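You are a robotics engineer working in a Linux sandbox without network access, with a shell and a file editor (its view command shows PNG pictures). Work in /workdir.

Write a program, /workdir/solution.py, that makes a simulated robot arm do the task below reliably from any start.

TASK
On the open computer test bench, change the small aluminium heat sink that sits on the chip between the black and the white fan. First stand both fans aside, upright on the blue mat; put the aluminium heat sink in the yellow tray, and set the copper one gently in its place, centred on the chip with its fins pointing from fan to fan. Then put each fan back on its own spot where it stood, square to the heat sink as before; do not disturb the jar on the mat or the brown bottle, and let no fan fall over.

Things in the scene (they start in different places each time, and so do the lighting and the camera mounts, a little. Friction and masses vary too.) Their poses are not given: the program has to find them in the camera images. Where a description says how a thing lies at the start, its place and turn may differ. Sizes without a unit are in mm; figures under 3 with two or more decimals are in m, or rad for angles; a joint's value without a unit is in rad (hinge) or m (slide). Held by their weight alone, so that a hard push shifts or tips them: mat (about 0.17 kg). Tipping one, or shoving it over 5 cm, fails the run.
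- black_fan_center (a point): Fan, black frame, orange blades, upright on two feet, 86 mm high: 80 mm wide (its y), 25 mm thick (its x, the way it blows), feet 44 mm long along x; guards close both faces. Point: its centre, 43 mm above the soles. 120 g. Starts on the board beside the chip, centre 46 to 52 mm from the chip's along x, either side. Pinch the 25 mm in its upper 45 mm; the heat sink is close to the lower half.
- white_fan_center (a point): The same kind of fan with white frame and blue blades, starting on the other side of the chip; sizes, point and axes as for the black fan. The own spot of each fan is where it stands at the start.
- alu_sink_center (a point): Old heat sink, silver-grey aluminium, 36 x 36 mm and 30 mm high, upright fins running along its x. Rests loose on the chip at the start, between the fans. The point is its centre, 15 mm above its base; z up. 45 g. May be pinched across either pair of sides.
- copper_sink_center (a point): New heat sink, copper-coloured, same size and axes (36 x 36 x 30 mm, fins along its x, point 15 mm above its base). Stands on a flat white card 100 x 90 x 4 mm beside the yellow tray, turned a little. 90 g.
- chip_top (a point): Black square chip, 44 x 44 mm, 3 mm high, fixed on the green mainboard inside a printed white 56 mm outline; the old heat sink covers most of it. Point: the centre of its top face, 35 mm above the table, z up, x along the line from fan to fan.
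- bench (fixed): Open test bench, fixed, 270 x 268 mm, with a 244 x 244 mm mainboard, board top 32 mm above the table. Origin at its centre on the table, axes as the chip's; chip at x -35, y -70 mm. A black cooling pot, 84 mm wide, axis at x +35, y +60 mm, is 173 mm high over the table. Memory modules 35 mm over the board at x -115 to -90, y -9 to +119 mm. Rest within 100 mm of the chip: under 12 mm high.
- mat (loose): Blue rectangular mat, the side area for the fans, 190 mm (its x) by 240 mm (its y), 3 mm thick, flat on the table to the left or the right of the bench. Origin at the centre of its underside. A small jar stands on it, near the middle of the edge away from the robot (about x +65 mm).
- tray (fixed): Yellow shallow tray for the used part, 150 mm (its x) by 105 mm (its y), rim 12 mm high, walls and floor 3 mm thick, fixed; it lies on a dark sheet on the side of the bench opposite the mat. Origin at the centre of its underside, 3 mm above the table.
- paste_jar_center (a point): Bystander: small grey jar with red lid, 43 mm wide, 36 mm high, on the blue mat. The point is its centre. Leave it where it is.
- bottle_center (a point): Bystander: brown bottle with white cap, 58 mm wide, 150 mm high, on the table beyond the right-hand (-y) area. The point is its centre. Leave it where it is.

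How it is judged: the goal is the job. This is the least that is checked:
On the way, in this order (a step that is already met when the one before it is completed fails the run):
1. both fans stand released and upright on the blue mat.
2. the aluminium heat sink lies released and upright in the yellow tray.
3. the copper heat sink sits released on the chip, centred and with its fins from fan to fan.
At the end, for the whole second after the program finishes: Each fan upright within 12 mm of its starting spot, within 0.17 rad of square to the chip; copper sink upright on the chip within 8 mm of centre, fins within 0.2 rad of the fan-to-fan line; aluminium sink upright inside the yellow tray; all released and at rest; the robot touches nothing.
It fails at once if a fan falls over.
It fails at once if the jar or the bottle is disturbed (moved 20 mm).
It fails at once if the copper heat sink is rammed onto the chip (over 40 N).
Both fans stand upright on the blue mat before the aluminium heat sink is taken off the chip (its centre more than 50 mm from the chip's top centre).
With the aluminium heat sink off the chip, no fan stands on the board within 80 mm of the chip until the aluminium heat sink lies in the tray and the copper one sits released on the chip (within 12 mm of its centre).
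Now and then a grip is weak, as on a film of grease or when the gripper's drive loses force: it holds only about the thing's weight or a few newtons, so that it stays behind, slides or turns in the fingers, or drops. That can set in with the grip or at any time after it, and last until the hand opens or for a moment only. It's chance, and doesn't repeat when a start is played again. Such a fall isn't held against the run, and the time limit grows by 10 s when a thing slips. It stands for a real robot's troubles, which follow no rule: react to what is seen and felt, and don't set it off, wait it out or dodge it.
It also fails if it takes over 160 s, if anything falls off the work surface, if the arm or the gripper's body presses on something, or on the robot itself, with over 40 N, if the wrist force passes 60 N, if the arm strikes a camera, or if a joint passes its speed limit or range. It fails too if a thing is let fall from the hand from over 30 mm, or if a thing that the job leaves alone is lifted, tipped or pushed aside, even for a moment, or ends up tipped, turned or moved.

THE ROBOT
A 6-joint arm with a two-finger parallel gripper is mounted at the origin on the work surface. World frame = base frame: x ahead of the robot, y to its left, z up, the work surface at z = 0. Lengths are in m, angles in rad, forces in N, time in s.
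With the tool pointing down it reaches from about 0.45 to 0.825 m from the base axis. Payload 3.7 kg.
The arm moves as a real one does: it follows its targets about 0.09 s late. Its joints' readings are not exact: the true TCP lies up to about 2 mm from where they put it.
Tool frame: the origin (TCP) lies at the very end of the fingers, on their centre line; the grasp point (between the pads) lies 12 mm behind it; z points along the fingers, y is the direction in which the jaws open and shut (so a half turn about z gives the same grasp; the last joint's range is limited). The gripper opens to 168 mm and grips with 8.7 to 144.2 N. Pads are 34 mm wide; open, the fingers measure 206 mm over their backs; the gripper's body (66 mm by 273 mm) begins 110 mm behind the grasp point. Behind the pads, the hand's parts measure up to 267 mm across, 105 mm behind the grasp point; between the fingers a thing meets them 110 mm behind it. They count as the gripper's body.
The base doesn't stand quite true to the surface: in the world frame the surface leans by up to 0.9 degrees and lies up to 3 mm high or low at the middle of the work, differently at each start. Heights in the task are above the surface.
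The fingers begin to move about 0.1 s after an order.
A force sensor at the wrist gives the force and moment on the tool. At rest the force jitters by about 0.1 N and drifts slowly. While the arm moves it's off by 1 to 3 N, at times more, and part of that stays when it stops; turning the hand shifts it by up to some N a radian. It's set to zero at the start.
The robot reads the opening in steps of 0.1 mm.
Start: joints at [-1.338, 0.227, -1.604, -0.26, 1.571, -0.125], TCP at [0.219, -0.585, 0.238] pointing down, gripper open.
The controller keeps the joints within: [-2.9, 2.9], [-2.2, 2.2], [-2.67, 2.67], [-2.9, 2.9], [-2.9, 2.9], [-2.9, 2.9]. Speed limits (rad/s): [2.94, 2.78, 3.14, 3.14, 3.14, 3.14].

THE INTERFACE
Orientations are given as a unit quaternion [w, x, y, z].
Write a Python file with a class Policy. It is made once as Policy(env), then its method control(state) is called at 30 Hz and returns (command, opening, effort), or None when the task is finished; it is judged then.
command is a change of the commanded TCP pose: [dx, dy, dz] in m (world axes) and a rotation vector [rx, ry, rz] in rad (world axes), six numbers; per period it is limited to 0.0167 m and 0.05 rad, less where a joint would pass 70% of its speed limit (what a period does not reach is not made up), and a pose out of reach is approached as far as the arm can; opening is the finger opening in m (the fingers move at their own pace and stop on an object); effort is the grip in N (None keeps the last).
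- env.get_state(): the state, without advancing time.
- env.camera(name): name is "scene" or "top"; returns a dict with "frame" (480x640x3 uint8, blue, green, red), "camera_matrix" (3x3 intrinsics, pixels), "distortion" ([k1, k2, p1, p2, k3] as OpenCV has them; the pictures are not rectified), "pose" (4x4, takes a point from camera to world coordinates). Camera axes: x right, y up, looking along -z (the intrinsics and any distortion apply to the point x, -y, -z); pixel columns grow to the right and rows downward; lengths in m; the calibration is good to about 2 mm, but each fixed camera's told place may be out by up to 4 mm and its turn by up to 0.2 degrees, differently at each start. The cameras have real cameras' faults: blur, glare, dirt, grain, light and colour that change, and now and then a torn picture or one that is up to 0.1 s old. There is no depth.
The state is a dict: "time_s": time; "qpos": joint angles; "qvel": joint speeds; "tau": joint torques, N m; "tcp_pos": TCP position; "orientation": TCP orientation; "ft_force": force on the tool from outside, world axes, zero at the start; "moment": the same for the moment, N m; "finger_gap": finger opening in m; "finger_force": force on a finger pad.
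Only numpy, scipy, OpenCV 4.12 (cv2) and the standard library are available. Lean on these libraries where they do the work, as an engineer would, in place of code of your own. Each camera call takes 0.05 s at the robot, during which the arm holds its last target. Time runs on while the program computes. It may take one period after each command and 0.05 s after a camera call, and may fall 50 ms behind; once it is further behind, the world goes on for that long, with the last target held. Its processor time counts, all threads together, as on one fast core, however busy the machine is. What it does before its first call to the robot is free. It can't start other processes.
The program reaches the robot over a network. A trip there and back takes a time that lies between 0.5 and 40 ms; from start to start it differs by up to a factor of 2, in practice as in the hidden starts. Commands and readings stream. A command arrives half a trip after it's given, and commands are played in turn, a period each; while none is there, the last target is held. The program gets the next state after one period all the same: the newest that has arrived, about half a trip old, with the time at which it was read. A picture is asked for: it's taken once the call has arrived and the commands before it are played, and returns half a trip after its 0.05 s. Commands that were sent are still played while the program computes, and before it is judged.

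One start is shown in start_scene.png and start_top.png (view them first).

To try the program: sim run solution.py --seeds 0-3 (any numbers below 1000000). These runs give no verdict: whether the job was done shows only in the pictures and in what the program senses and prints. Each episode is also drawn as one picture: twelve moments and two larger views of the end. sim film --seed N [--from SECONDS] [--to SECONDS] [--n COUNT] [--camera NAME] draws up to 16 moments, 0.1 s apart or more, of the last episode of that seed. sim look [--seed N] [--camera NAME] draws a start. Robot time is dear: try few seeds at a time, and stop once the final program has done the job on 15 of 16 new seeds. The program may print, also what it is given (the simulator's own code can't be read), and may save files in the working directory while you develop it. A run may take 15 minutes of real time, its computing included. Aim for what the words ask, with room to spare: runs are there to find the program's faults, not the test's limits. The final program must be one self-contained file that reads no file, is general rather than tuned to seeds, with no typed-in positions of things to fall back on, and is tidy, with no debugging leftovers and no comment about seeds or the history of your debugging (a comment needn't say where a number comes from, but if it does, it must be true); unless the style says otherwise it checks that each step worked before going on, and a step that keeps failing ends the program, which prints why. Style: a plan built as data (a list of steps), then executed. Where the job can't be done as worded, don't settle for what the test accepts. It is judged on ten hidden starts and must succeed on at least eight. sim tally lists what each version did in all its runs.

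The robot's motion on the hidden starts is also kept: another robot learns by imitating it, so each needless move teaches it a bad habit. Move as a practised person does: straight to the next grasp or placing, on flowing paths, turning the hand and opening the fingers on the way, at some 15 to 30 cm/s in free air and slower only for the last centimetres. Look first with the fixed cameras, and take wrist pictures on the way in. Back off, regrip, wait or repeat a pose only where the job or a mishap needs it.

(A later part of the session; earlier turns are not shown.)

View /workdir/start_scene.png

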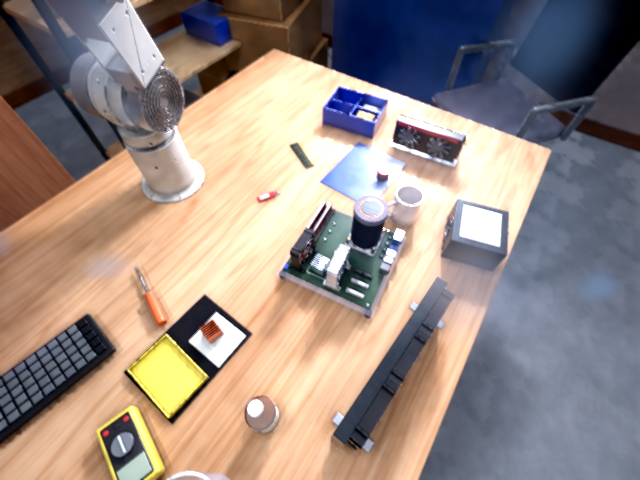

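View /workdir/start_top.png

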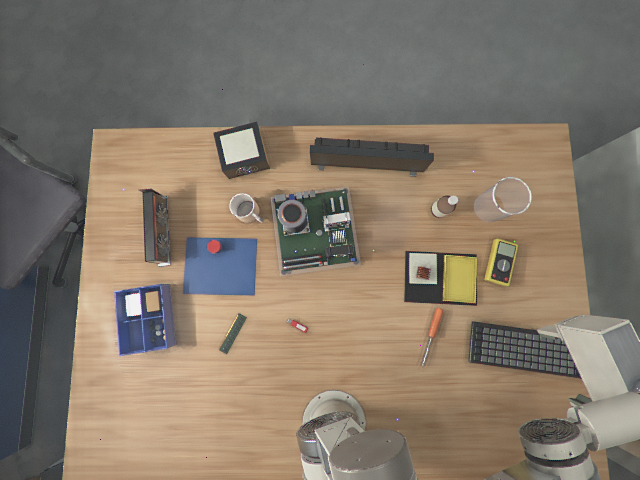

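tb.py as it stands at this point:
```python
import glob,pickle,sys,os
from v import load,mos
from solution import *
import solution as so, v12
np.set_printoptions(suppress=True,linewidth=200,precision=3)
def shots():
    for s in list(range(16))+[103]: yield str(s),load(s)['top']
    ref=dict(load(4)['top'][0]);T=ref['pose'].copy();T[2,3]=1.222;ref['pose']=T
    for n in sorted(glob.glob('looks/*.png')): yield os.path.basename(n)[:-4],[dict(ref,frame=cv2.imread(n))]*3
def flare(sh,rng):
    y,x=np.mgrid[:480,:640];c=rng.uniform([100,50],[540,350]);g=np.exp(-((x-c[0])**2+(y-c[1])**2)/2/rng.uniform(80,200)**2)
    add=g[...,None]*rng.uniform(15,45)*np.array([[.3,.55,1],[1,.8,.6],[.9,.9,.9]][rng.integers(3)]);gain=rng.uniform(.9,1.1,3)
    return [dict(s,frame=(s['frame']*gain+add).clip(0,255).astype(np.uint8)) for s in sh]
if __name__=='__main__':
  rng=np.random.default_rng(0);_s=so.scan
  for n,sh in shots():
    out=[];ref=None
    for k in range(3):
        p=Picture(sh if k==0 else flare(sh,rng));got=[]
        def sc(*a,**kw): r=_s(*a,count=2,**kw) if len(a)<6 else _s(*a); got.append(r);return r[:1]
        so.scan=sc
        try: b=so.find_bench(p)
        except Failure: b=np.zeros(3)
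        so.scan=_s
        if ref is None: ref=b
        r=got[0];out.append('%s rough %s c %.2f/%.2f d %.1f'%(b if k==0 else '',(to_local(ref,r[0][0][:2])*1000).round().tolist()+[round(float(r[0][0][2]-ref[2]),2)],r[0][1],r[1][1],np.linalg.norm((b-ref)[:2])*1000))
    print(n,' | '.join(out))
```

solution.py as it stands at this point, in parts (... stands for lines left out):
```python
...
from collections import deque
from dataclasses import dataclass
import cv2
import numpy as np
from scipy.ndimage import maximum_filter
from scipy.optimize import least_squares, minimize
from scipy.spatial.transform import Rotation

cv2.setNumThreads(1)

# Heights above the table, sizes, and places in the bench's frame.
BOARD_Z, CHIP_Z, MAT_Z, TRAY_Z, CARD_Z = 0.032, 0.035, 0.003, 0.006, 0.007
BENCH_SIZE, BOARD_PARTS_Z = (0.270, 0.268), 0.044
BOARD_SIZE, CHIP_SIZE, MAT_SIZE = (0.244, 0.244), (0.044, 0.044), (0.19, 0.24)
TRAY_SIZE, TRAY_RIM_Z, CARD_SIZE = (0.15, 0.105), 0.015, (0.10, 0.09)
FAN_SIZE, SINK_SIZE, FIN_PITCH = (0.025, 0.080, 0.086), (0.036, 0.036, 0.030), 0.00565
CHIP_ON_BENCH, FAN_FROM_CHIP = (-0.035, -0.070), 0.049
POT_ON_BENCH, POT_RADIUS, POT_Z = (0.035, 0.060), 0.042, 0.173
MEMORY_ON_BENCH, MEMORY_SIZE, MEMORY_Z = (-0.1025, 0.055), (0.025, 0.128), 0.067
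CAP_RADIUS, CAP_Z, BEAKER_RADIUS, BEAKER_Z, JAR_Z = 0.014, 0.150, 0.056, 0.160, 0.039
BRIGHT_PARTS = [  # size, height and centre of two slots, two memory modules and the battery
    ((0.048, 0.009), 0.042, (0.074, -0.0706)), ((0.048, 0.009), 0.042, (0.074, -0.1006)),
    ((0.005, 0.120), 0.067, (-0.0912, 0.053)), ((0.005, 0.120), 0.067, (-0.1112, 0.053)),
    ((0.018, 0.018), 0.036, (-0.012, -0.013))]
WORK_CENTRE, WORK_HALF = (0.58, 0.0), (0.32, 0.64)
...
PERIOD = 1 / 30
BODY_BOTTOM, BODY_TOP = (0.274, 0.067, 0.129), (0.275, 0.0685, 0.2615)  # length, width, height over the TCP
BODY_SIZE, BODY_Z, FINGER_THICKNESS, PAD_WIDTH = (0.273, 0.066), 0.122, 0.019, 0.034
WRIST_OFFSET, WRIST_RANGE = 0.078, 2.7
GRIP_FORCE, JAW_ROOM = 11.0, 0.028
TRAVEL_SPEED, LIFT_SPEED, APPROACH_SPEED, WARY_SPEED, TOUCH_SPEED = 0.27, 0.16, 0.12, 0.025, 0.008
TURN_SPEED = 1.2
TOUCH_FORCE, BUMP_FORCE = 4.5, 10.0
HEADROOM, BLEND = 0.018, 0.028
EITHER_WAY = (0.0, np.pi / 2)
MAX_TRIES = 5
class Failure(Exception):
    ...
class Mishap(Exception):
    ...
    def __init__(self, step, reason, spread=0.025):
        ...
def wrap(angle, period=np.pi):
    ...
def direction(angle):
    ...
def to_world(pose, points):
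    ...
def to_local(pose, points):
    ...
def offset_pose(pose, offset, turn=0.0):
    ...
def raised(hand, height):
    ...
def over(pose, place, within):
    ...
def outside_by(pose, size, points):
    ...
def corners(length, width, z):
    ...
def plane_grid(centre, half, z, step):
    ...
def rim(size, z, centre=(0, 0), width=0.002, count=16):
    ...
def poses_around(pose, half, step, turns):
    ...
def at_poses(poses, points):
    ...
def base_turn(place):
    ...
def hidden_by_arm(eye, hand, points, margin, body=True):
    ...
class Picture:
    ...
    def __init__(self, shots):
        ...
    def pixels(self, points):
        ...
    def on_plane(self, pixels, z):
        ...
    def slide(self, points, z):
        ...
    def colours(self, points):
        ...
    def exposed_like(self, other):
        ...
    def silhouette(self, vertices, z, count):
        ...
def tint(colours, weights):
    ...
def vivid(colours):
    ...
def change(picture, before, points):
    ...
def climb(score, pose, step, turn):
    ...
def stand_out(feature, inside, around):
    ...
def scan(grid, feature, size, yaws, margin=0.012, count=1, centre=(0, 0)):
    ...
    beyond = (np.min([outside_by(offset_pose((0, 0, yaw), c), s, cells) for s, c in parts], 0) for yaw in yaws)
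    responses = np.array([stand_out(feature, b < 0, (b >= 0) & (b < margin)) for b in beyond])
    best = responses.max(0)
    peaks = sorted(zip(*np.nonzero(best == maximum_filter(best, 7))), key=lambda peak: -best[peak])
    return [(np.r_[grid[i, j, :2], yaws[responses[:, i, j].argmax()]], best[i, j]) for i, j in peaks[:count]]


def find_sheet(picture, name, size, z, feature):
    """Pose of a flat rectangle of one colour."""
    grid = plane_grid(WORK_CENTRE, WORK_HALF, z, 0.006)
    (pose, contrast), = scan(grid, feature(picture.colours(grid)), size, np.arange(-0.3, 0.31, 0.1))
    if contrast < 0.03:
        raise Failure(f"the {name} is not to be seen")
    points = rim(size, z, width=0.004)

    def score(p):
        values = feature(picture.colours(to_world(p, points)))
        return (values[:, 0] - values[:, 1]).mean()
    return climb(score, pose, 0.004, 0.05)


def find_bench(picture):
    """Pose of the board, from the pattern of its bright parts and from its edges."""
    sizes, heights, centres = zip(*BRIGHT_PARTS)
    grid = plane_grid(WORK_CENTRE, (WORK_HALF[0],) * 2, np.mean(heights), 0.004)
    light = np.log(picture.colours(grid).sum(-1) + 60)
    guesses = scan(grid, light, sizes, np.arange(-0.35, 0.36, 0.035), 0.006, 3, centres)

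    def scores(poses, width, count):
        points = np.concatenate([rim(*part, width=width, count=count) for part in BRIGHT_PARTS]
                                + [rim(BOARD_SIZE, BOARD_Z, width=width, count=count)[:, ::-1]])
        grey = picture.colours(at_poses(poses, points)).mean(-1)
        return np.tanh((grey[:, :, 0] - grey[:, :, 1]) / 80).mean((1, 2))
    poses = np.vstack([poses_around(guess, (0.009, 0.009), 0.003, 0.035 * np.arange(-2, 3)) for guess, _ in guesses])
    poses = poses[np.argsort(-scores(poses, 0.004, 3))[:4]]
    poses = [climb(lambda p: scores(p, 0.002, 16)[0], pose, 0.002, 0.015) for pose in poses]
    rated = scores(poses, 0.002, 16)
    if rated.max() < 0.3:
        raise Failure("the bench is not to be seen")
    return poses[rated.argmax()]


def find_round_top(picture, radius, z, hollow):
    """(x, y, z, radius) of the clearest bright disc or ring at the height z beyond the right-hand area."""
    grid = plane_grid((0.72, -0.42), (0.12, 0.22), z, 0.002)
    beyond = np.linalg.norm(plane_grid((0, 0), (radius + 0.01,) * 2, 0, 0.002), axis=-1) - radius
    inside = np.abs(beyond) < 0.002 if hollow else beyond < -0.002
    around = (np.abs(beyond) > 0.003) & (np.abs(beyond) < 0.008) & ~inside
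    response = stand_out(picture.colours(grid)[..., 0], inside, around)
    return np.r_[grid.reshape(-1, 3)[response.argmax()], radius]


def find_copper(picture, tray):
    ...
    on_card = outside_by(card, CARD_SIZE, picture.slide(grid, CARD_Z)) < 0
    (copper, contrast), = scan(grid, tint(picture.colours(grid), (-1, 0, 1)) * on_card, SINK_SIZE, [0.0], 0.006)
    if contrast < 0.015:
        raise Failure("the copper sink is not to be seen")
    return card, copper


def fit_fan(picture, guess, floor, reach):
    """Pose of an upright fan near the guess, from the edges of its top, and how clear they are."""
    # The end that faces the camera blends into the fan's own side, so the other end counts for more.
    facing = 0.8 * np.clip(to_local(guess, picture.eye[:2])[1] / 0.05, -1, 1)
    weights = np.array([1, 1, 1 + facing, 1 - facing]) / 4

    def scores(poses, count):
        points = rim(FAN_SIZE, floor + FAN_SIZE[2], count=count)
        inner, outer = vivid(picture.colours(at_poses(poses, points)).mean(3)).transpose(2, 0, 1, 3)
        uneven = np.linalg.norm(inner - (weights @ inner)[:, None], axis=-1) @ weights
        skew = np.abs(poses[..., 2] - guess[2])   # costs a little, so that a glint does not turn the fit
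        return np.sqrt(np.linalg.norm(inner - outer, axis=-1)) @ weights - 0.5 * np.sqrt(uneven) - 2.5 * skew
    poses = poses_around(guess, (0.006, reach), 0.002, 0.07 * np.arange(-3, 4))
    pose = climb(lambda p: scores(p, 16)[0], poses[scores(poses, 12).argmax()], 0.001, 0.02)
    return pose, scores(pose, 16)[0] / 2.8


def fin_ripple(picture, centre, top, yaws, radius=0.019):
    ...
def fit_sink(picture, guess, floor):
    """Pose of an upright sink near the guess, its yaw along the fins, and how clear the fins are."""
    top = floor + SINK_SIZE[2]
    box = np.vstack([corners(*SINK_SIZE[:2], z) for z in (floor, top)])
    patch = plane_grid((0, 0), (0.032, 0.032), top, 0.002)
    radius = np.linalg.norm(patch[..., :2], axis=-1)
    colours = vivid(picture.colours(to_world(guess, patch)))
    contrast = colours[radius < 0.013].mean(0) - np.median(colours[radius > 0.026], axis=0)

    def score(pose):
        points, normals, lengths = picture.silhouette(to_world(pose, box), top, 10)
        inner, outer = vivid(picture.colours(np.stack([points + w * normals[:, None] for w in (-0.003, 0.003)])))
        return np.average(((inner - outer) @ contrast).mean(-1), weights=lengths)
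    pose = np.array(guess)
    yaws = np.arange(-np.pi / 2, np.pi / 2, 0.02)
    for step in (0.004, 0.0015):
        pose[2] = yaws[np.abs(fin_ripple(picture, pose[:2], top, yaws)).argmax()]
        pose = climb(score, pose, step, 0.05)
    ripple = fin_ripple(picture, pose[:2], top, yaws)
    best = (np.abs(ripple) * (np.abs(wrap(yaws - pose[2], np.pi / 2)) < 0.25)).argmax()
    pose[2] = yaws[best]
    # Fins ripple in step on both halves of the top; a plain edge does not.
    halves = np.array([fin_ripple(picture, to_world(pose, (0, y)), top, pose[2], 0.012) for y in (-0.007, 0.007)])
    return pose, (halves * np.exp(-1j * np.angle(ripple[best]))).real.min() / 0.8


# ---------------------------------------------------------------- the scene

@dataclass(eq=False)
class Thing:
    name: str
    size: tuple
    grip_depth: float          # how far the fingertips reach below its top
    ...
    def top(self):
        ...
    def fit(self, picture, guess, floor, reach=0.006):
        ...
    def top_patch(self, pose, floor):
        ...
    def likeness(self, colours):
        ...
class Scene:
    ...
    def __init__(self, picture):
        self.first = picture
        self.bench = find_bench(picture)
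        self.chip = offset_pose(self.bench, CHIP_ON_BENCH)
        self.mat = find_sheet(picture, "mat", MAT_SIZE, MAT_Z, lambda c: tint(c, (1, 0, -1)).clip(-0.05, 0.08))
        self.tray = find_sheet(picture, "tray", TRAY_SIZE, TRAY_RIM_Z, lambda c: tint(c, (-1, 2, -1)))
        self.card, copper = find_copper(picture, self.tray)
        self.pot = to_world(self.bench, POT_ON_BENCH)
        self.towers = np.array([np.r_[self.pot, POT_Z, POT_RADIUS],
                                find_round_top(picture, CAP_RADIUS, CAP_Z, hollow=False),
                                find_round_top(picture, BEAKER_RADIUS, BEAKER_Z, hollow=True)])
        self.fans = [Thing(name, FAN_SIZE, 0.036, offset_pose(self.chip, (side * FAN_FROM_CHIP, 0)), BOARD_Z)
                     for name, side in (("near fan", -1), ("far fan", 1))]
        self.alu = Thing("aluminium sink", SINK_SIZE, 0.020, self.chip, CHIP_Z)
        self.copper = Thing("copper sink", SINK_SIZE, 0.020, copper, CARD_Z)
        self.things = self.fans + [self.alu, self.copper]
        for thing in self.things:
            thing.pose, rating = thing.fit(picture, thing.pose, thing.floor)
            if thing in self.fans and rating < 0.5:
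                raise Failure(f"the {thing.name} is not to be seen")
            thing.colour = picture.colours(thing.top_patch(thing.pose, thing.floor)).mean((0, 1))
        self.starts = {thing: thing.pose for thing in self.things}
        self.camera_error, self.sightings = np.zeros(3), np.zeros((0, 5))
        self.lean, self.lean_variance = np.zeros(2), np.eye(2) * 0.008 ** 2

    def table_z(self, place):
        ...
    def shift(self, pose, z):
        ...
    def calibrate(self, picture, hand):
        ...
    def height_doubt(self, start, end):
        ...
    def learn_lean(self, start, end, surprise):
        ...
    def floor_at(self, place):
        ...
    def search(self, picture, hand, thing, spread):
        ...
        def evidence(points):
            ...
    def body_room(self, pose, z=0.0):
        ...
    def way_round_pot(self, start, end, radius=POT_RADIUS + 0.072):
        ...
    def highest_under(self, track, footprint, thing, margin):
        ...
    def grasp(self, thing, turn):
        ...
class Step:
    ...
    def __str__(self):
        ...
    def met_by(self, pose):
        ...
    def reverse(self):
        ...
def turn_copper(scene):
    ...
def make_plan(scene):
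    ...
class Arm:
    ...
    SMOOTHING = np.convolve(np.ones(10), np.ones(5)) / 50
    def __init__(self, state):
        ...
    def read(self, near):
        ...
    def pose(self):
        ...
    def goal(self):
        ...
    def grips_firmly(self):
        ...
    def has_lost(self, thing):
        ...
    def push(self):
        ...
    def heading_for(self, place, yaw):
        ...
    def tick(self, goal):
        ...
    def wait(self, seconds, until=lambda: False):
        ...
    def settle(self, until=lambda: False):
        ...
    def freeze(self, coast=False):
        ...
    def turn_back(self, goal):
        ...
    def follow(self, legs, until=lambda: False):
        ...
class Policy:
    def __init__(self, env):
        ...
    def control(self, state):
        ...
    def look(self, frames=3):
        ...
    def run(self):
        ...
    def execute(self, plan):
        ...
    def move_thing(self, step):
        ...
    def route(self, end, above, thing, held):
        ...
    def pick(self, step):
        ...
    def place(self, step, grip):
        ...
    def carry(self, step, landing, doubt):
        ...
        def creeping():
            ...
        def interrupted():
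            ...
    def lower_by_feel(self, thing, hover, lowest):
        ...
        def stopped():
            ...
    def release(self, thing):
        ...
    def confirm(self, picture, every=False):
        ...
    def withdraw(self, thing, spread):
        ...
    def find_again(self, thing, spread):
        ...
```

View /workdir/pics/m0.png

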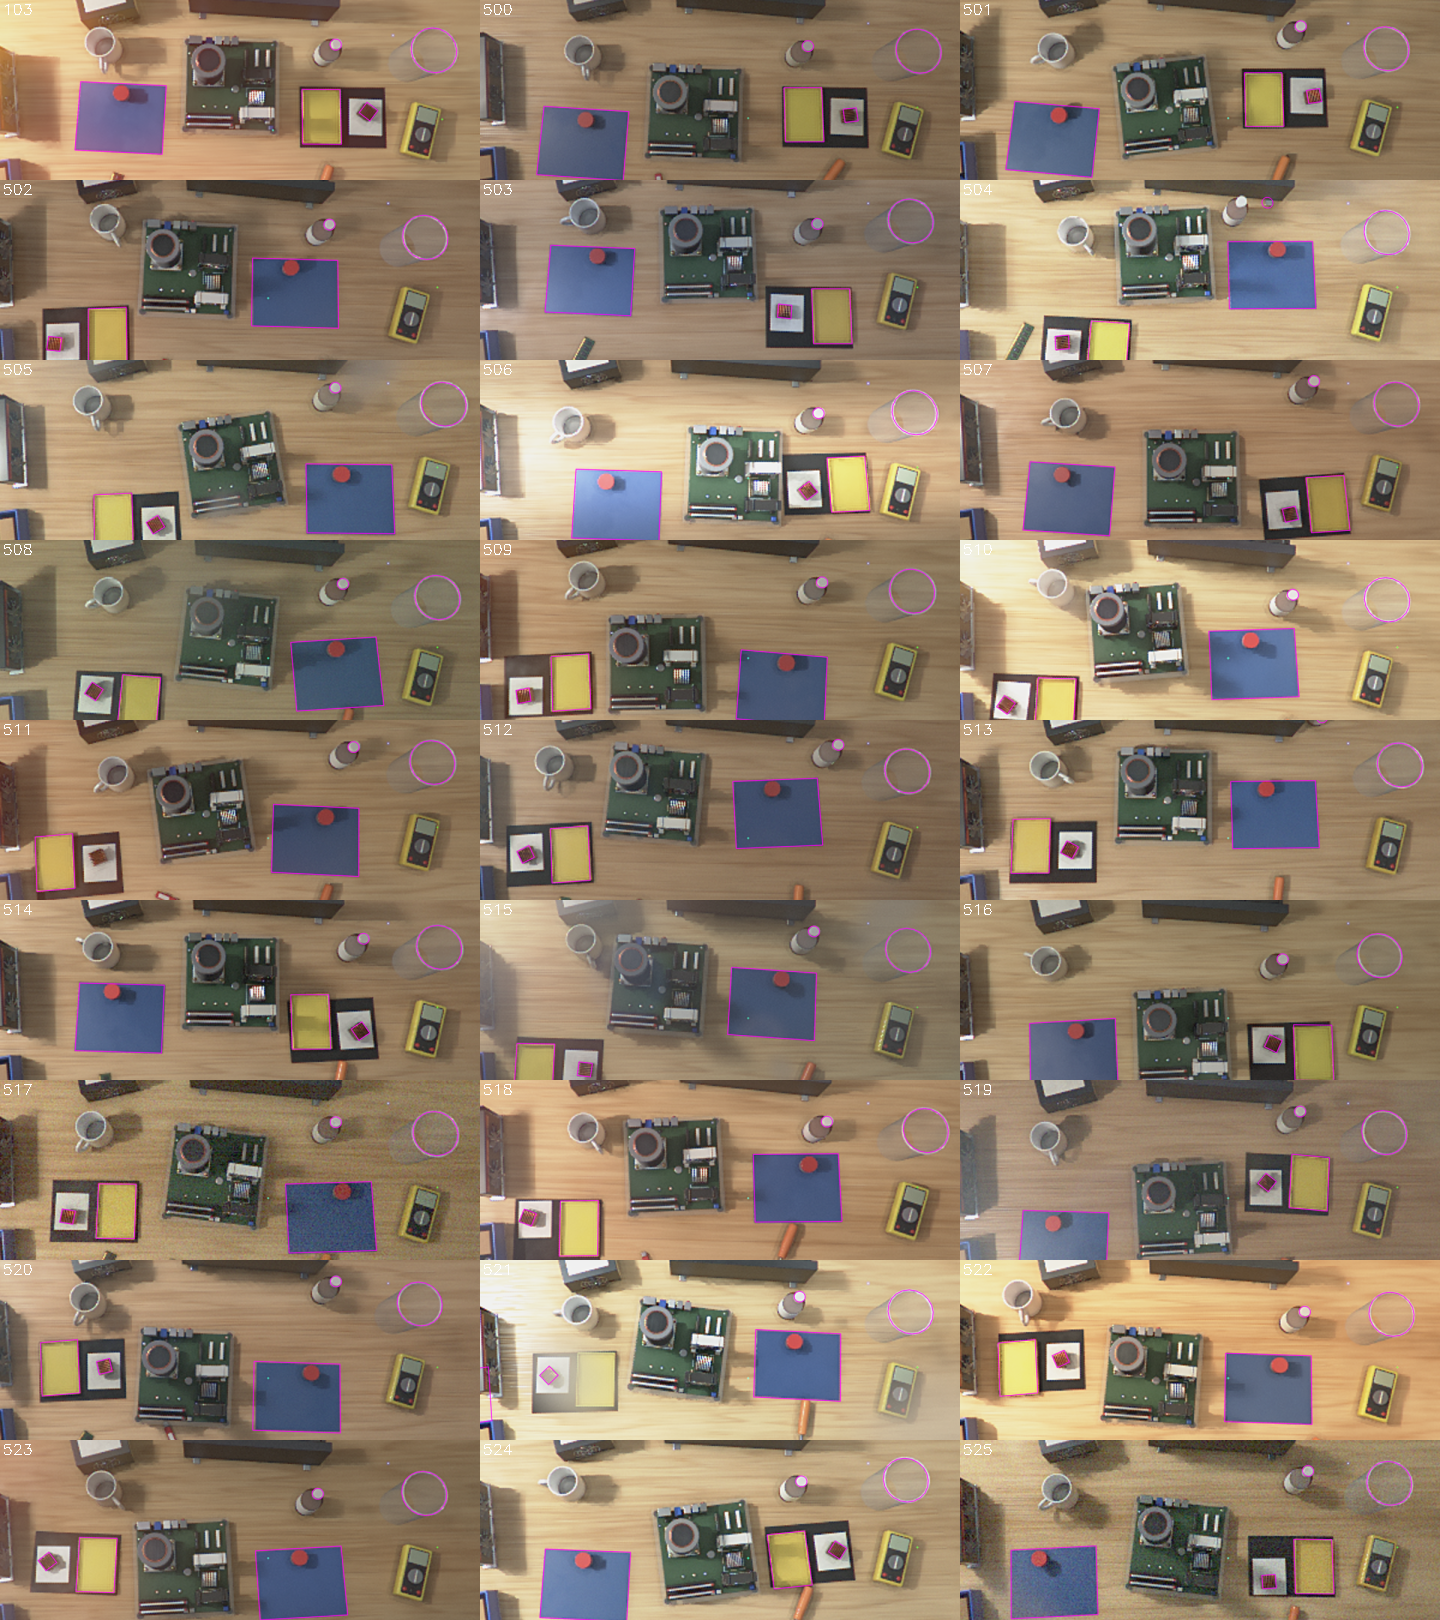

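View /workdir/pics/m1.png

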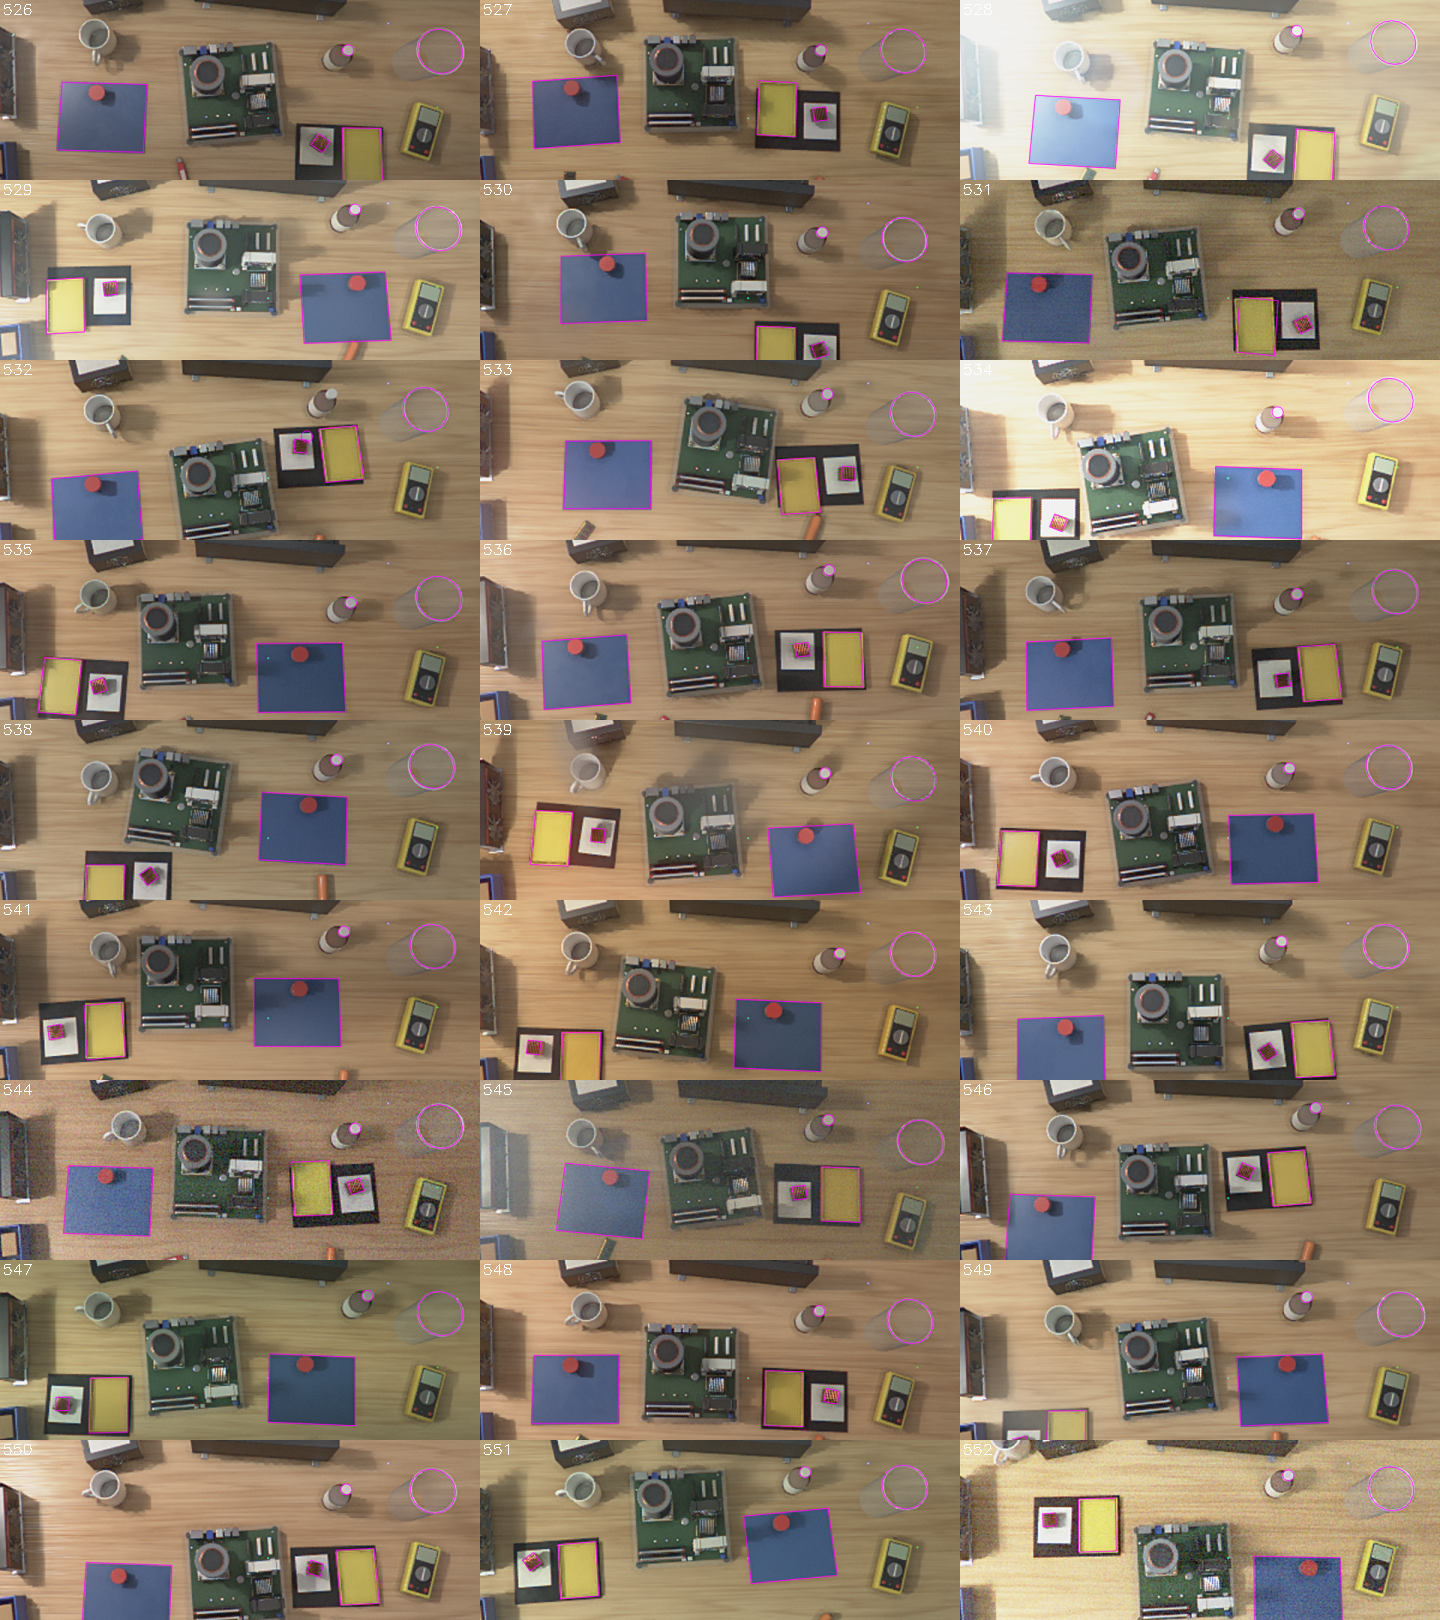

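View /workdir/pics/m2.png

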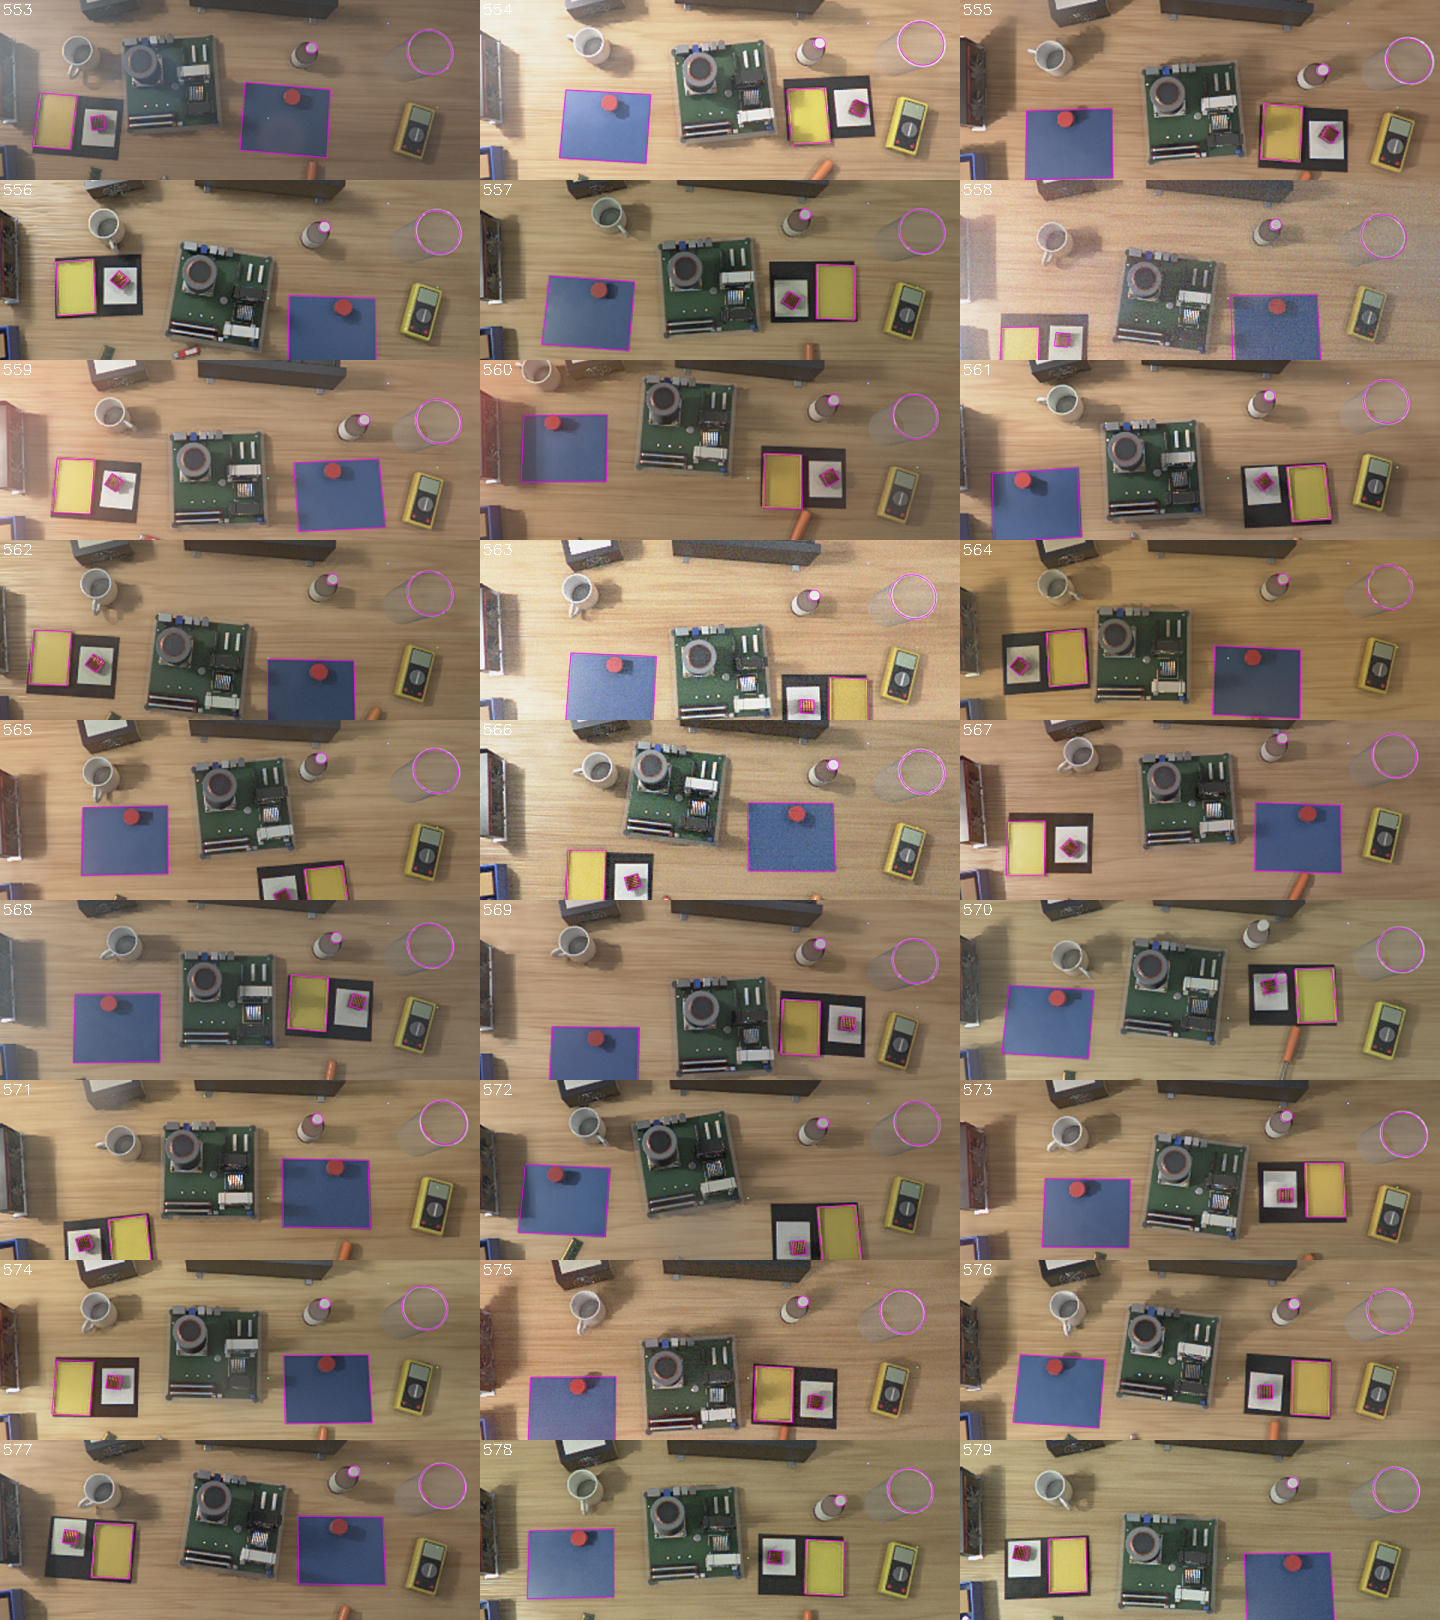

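```bash
cd /workdir && cat > tb5.py <<'E'
from tb import *
R={}
for n,sh in shots():
    S=Scene(Picture(sh));R[n]=np.r_[S.tray,to_local(S.tray,S.card[:2]),S.card[2]-S.tray[2],to_local(S.card,S.copper.pose[:2]),S.towers[1,:2],S.towers[2,:2],S.tray[1]-S.bench[1],S.mat,S.copper.pose[2]]
pickle.dump(R,open('data/lay.pkl','wb'))
A=np.array([v for n,v in R.items() if n not in('504','532','570','511','521')])
A[:,4]=np.abs(A[:,4]);A[:,12]=np.abs(A[:,12]);A[:,1]=np.abs(A[:,1]);A[:,14]=np.abs(A[:,14])
for nm,c in zip('tx ty tyaw cx cy cyaw cux cuy capx capy bkx bky tray-bench mx my myaw cuyaw'.split(),A.T): print(nm,np.percentile(c,[0,5,50,95,100]))
for n in('504','532','570','511','521'):print(n,R[n])
L=[]
for n,sh in shots():
    if n in ('521','511','527','531','533','558','515','539','7','103','534','504'):
        p=Picture(sh);t=R[n][:3] if n!='521' else np.array([.55,.3,0])
        c=p.colours(to_world(t,plane_grid((0,0),(.1,.2),.01,.001)));L.append(c.clip(0,255).astype(np.uint8)[::-1,::-1])
cv2.imwrite('pics/a.png',mos(L,3))
E
python3 tb5.py
```

View /workdir/pics/a.png

```text
tx [0.372 0.389 0.512 0.585 0.631]
ty [0.169 0.215 0.327 0.442 0.465]
tyaw [-0.096 -0.076  0.009  0.109  0.146]
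cx [-0.029 -0.026  0.004  0.026  0.03 ]
cy [0.114 0.119 0.122 0.125 0.128]
cyaw [-0.1 -0.1  0.   0.1  0.1]
cux [-0.023 -0.017  0.002  0.017  0.019]
cuy [-0.02  -0.011 -0.002  0.013  0.018]
capx [0.652 0.678 0.723 0.766 0.84 ]
capy [-0.398 -0.36  -0.297 -0.246 -0.226]
bkx [0.672 0.677 0.698 0.725 0.74 ]
bky [-0.568 -0.557 -0.534 -0.507 -0.496]
tray-bench [0.151 0.21  0.281 0.413 0.459]
mx [0.406 0.441 0.512 0.587 0.622]
my [0.188 0.219 0.295 0.364 0.393]
myaw [-0.083 -0.07   0.001  0.073  0.105]
cuyaw [-1.491 -1.34  -0.031  1.312  1.469]
504 [ 0.397  0.188 -0.053 -0.007  0.124  0.     0.018 -0.002  0.772 -0.222  0.696 -0.514  0.149  0.611 -0.262  0.015 -1.471]
532 [ 0.612 -0.342  0.103  0.021  0.123  0.     0.008 -0.009  0.634 -0.218  0.704 -0.512 -0.329  0.452  0.335  0.107  1.469]
570 [ 0.609 -0.382  0.067  0.016  0.123 -0.1    0.011  0.007  0.632 -0.254  0.704 -0.548 -0.395  0.528  0.362 -0.041 -1.371]
511 [ 0.468  0.448  0.099 -0.098  0.231  0.2   -0.021 -0.016  0.762 -0.338  0.722 -0.53   0.401  0.54  -0.272 -0.037 -1.571]
521 [ 0.483  0.627  0.14   0.029 -0.226 -0.1   -0.002 -0.     0.736 -0.252  0.698 -0.524  0.575  0.582 -0.278 -0.038 -0.771]
```

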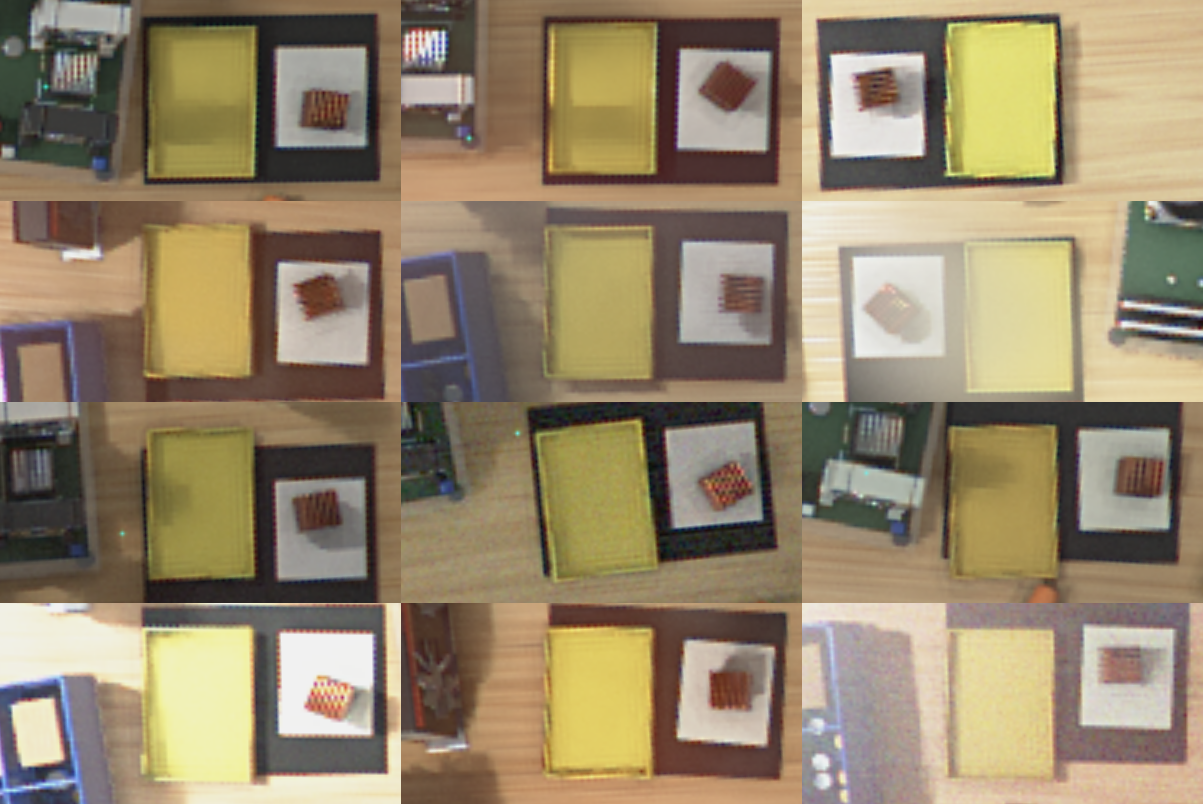

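```bash
cd /workdir && python3 - <<'E'
s=open('solution.py').read()
def rep(a,b):
    global s
    assert s.count(a)==1,a
    s=s.replace(a,b)
a=s.index('def find_sheet(');b=s.index('def find_bench(')
s=s[:a]+'''def find_sheets(picture, size, z, feature, count=1):
    """Poses and contrasts of flat rectangles of one colour."""
    grid = plane_grid(WORK_CENTRE, WORK_HALF, z, 0.006)
    points = rim(size, z, width=0.004)

    def score(pose):
        values = feature(picture.colours(to_world(pose, points)))
        return (values[:, 0] - values[:, 1]).mean()
    found = scan(grid, feature(picture.colours(grid)), size, np.arange(-0.3, 0.31, 0.1), count=count)
    return [(climb(score, pose, 0.004, 0.05), contrast) for pose, contrast in found]


def find_mat(picture):
    (mat, contrast), = find_sheets(picture, MAT_SIZE, MAT_Z, lambda c: tint(c, (1, 0, -1)).clip(-0.05, 0.08))
    if contrast < 0.03:
        raise Failure("the mat is not to be seen")
    return mat


def find_tray_and_card(picture):
    """Poses of the yellow rectangle and the white one that lie side by side."""
    pairs = []
    for tray, yellow in find_sheets(picture, TRAY_SIZE, TRAY_RIM_Z, lambda c: tint(c, (-1, 2, -1)), 5):
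        for side in (-1, 1):
            beside = offset_pose(tray, (0, side * CARD_FROM_TRAY))
            grid = plane_grid(beside[:2], (0.12, 0.10), CARD_Z, 0.004)
            light = np.log(picture.colours(grid)[..., 0] + 20)
            pairs += [(yellow * white, tray, card)
                      for card, white in scan(grid, light, CARD_SIZE, tray[2] + 0.08 * np.arange(-2, 3), 0.008, 3)
                      if outside_by(beside, (0.10, 0.05), card[:2]) < 0 < white]
    if not pairs:
        raise Failure("the tray and the card are not to be seen")
    return max(pairs, key=lambda pair: pair[0])[1:]


'''+s[b:]
a=s.index('def find_round_top(');b=s.index('def fit_fan(')
s=s[:a]+'''def find_round_top(picture, radius, z, hollow, taken):
    """(x, y, z, radius) of the clearest bright disc or ring at the height z beyond the right-hand area.

    The rectangles (pose, size, height) in `taken` are known to be other things.
    """
    grid = plane_grid((0.74, -0.38), (0.14, 0.26), z, 0.002)
    beyond = np.linalg.norm(plane_grid((0, 0), (radius + 0.01,) * 2, 0, 0.002), axis=-1) - radius
    inside = np.abs(beyond) < 0.002 if hollow else beyond < -0.002
    around = (np.abs(beyond) > 0.003) & (np.abs(beyond) < 0.008) & ~inside
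    response = stand_out(picture.colours(grid)[..., 0], inside, around)
    for pose, size, height in taken:
        response[outside_by(pose, size, picture.slide(grid, height)) < 0.008] = 0
    return np.r_[grid.reshape(-1, 3)[response.argmax()], radius]


def find_copper(picture, card):
    """Rough pose of the dark, red patch on the card."""
    grid = plane_grid(card[:2], (0.08, 0.08), CARD_Z + SINK_SIZE[2], 0.002)
    on_card = outside_by(card, CARD_SIZE, picture.slide(grid, CARD_Z)) < -0.005
    coppery = np.log(picture.colours(grid) + 20) @ (-2, 0, 1)
    (copper, contrast), = scan(grid, (coppery - np.median(coppery[on_card])) * on_card, SINK_SIZE, [0.0], 0.006)
    if contrast < 0.06:
        raise Failure("the copper sink is not to be seen")
    return copper


'''+s[b:]
a=s.index('        self.mat = find_sheet(');b=s.index('        self.fans = [Thing(')
s=s[:a]+'''        self.mat = find_mat(picture)
        self.tray, self.card = find_tray_and_card(picture)
        self.pot = to_world(self.bench, POT_ON_BENCH)
        taken = [(self.bench, BENCH_SIZE, BOARD_Z), (self.card, CARD_SIZE, CARD_Z), (self.tray, TRAY_SIZE, TRAY_RIM_Z)]
        self.towers = np.array([np.r_[self.pot, POT_Z, POT_RADIUS],
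                                find_round_top(picture, CAP_RADIUS, CAP_Z, False, taken),
                                find_round_top(picture, BEAKER_RADIUS, BEAKER_Z, True, taken)])
'''+s[b:]
rep("0.020, copper, CARD_Z)","0.020, find_copper(picture, self.card), CARD_Z)")
rep("TRAY_SIZE, TRAY_RIM_Z, CARD_SIZE = (0.15, 0.105), 0.015, (0.10, 0.09)","TRAY_SIZE, TRAY_RIM_Z, CARD_SIZE, CARD_FROM_TRAY = (0.15, 0.105), 0.015, (0.10, 0.09), 0.122")
open('solution.py','w').write(s)
E
cat > tb6.py <<'E'
from tb import *
import time
R=pickle.load(open('data/lay.pkl','rb'));rng=np.random.default_rng(1);L=[];T=[]
def vec(S): return dict(mat=S.mat,tray=S.tray,card=S.card,near=S.fans[0].pose,far=S.fans[1].pose,alu=S.alu.pose,cu=S.copper.pose,cap=S.towers[1,:3],beaker=S.towers[2,:3])
for n,sh in shots():
    ref=None
    for k in range(4):
        p=Picture(sh if k==0 else flare(sh,rng));t=time.process_time()
        try: S=Scene(p);P=make_plan(S)
        except Failure as e: print(n,k,'FAIL',e);continue
        T.append(time.process_time()-t);v=vec(S)
        if k==0:
            ref=v;o=R[n];oc=to_world(offset_pose(o[:3],o[3:5],o[5]),o[6:8])
            for key,a,b in (('tray',S.tray[:2],o[:2]),('cap',S.towers[1,:2],o[8:10]),('bk',S.towers[2,:2],o[10:12]),('cu',np.r_[S.copper.pose[:2],0],np.r_[oc,.03*wrap(o[-1]-S.copper.pose[2])])):
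                if np.linalg.norm(a-b)>.002: print(n,'changed',key,a,b)
            im=p.colours(to_world(S.copper.pose,plane_grid((0,0),(.035,.035),S.copper.top,.0007))).clip(0,255).astype(np.uint8);cv2.rectangle(im,(24,24),(76,76),(255,255,0));L.append(cv2.putText(im,n,(2,12),0,.4,(255,0,0),1))
        elif ref:
            for key in v:
                d=v[key]-ref[key]
                if np.linalg.norm(d[:2])>(.003 if key in('near','far','alu','cu') else .009) or abs(wrap(d[2]))>.12: print(n,k,key,d)
print(np.mean(T),max(T));cv2.imwrite('pics/a.png',mos(L,14))
E
python3 tb6.py
```

View /workdir/pics/a.png

```text
3 3 card [0.   0.   0.16]
504 changed cap [ 0.774 -0.156] [ 0.772 -0.222]
511 changed cu [0.484 0.326 0.   ] [ 0.332  0.647 -0.011]
513 changed cap [ 0.832 -0.354] [ 0.84  -0.362]
521 changed tray [0.606 0.126] [0.483 0.627]
521 changed cu [ 0.611 -0.017  0.   ] [0.541 0.406 0.023]
521 2 near [ 0.008 -0.     0.087]
521 2 cu [0.011 0.006 3.1  ]
521 3 tray [-0.074  0.157 -0.022]
521 3 card [-0.069  0.425  0.138]
521 3 cu [-0.07   0.423  0.78 ]
527 1 near [-0.004 -0.    -0.025]
531 1 tray [0.003 0.006 0.124]
531 3 tray [0.003 0.006 0.126]
532 changed cap [ 0.744 -0.282] [ 0.634 -0.218]
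535 1 near [ 0.    -0.009  0.013]
544 1 card [-0.    -0.004  0.159]
544 2 card [-0.001 -0.004  0.156]
544 3 card [-0.    -0.     0.159]
547 changed cu [0.46  0.423 0.   ] [0.464 0.419 0.022]
547 1 cu [ 0.004 -0.004  0.74 ]
547 2 cu [ 0.004 -0.004  0.74 ]
547 3 cu [ 0.004 -0.004  0.74 ]
570 changed cap [ 0.766 -0.212] [ 0.632 -0.254]
0.7012962491752579 0.7973298180000086
```

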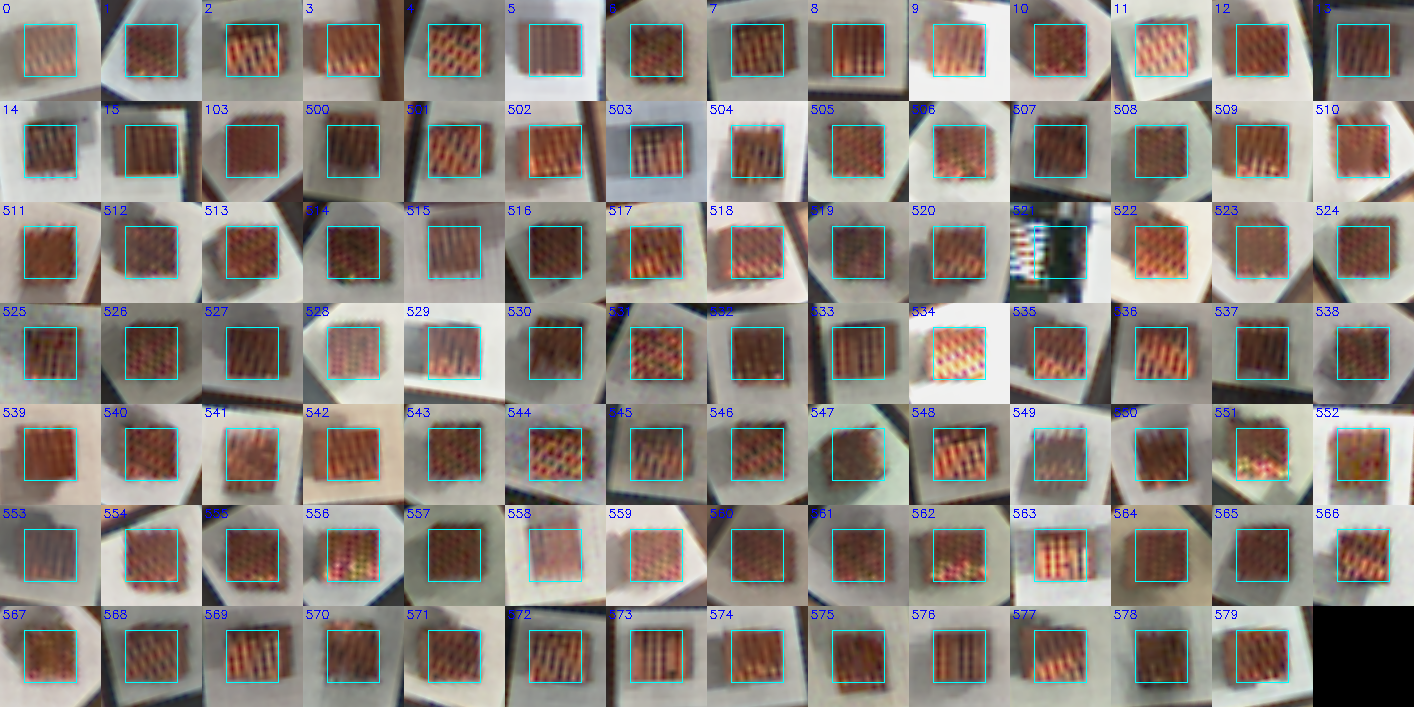

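```bash
cd /workdir && python3 - <<'E'
s=open('solution.py').read()
def rep(a,b):
    global s
    assert s.count(a)==1,a
    s=s.replace(a,b)
rep('''def find_tray_and_card(picture):
    """Poses of the yellow rectangle and the white one that lie side by side."""
    pairs = []
    for tray, yellow in find_sheets(picture, TRAY_SIZE, TRAY_RIM_Z, lambda c: tint(c, (-1, 2, -1)), 5):
''','''def find_tray_and_card(picture, bench):
    """Poses of the yellow rectangle and the white one that lie side by side, off the bench."""
    pairs = []
    for tray, yellow in find_sheets(picture, TRAY_SIZE, TRAY_RIM_Z, lambda c: tint(c, (-1, 2, -1)), 8):
        if outside_by(bench, BENCH_SIZE, tray[:2]) < 0.03:
            continue
''')
rep("find_tray_and_card(picture)\n","find_tray_and_card(picture, self.bench)\n")
a=s.index('    pose = np.array(guess)\n    yaws');b=s.index('# ---------------------------------------------------------------- the scene')
s=s[:a]+'''
    def with_fins(pose):
        ripple = fin_ripple(picture, pose[:2], top, yaws)
        best = (np.abs(ripple) * (np.abs(wrap(yaws - pose[2], np.pi / 2)) < 0.25)).argmax()
        pose = np.r_[pose[:2], yaws[best]]
        # Fins ripple in step on both halves of the top; a plain edge does not.
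        halves = [fin_ripple(picture, to_world(pose, (0, y)), top, pose[2], 0.012) for y in (-0.007, 0.007)]
        return pose, (np.array(halves) * np.exp(-1j * np.angle(ripple[best]))).real.min() / 0.8
    yaws = np.arange(-np.pi / 2, np.pi / 2, 0.02)
    pose = np.array(guess)
    for step in (0.004, 0.0015):
        pose[2] = yaws[np.abs(fin_ripple(picture, pose[:2], top, yaws)).argmax()]
        pose = climb(score, pose, step, 0.05)
    fits = [with_fins(pose), with_fins(climb(score, pose + [0, 0, np.pi / 4], 0.002, 0.1))]
    return max(fits, key=lambda fit: score(fit[0]) * max(fit[1], 1) ** 0.25)


'''+s[b:]
open('solution.py','w').write(s)
E
python3 tb6.py
```

```text
3 3 card [0.   0.   0.16]
3 3 alu [ 0.001 -0.009  0.   ]
504 changed cap [ 0.774 -0.156] [ 0.772 -0.222]
509 3 alu [ 0.     0.005 -0.02 ]
511 changed cu [0.484 0.326 0.   ] [ 0.332  0.647 -0.011]
513 changed cap [ 0.832 -0.354] [ 0.84  -0.362]
521 changed tray [0.658 0.553] [0.483 0.627]
521 changed cu [0.662 0.659 0.   ] [0.541 0.406 0.024]
521 1 tray [-0.126 -0.27  -0.145]
521 1 card [-0.133 -0.256 -0.065]
521 1 cu [-0.121 -0.253  0.8  ]
521 2 near [ 0.008 -0.     0.087]
521 2 cu [ 0.032 -0.026  1.64 ]
521 3 tray [-0.126 -0.27  -0.145]
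521 3 card [-0.133 -0.256 -0.065]
521 3 cu [-0.121 -0.253  0.8  ]
527 1 near [-0.004 -0.    -0.025]
531 1 tray [0.003 0.006 0.124]
531 3 tray [0.003 0.006 0.126]
532 changed cap [ 0.744 -0.282] [ 0.634 -0.218]
535 1 near [ 0.    -0.009  0.013]
544 1 card [-0.    -0.004  0.159]
544 2 card [-0.001 -0.004  0.156]
544 3 card [-0.    -0.     0.159]
547 changed cu [0.46  0.424 0.   ] [0.464 0.419 0.022]
558 changed cu [0.423 0.308 0.   ] [ 0.422  0.31  -0.001]
570 changed cap [ 0.766 -0.212] [ 0.632 -0.254]
0.8032735590670113 0.932097376999991
```

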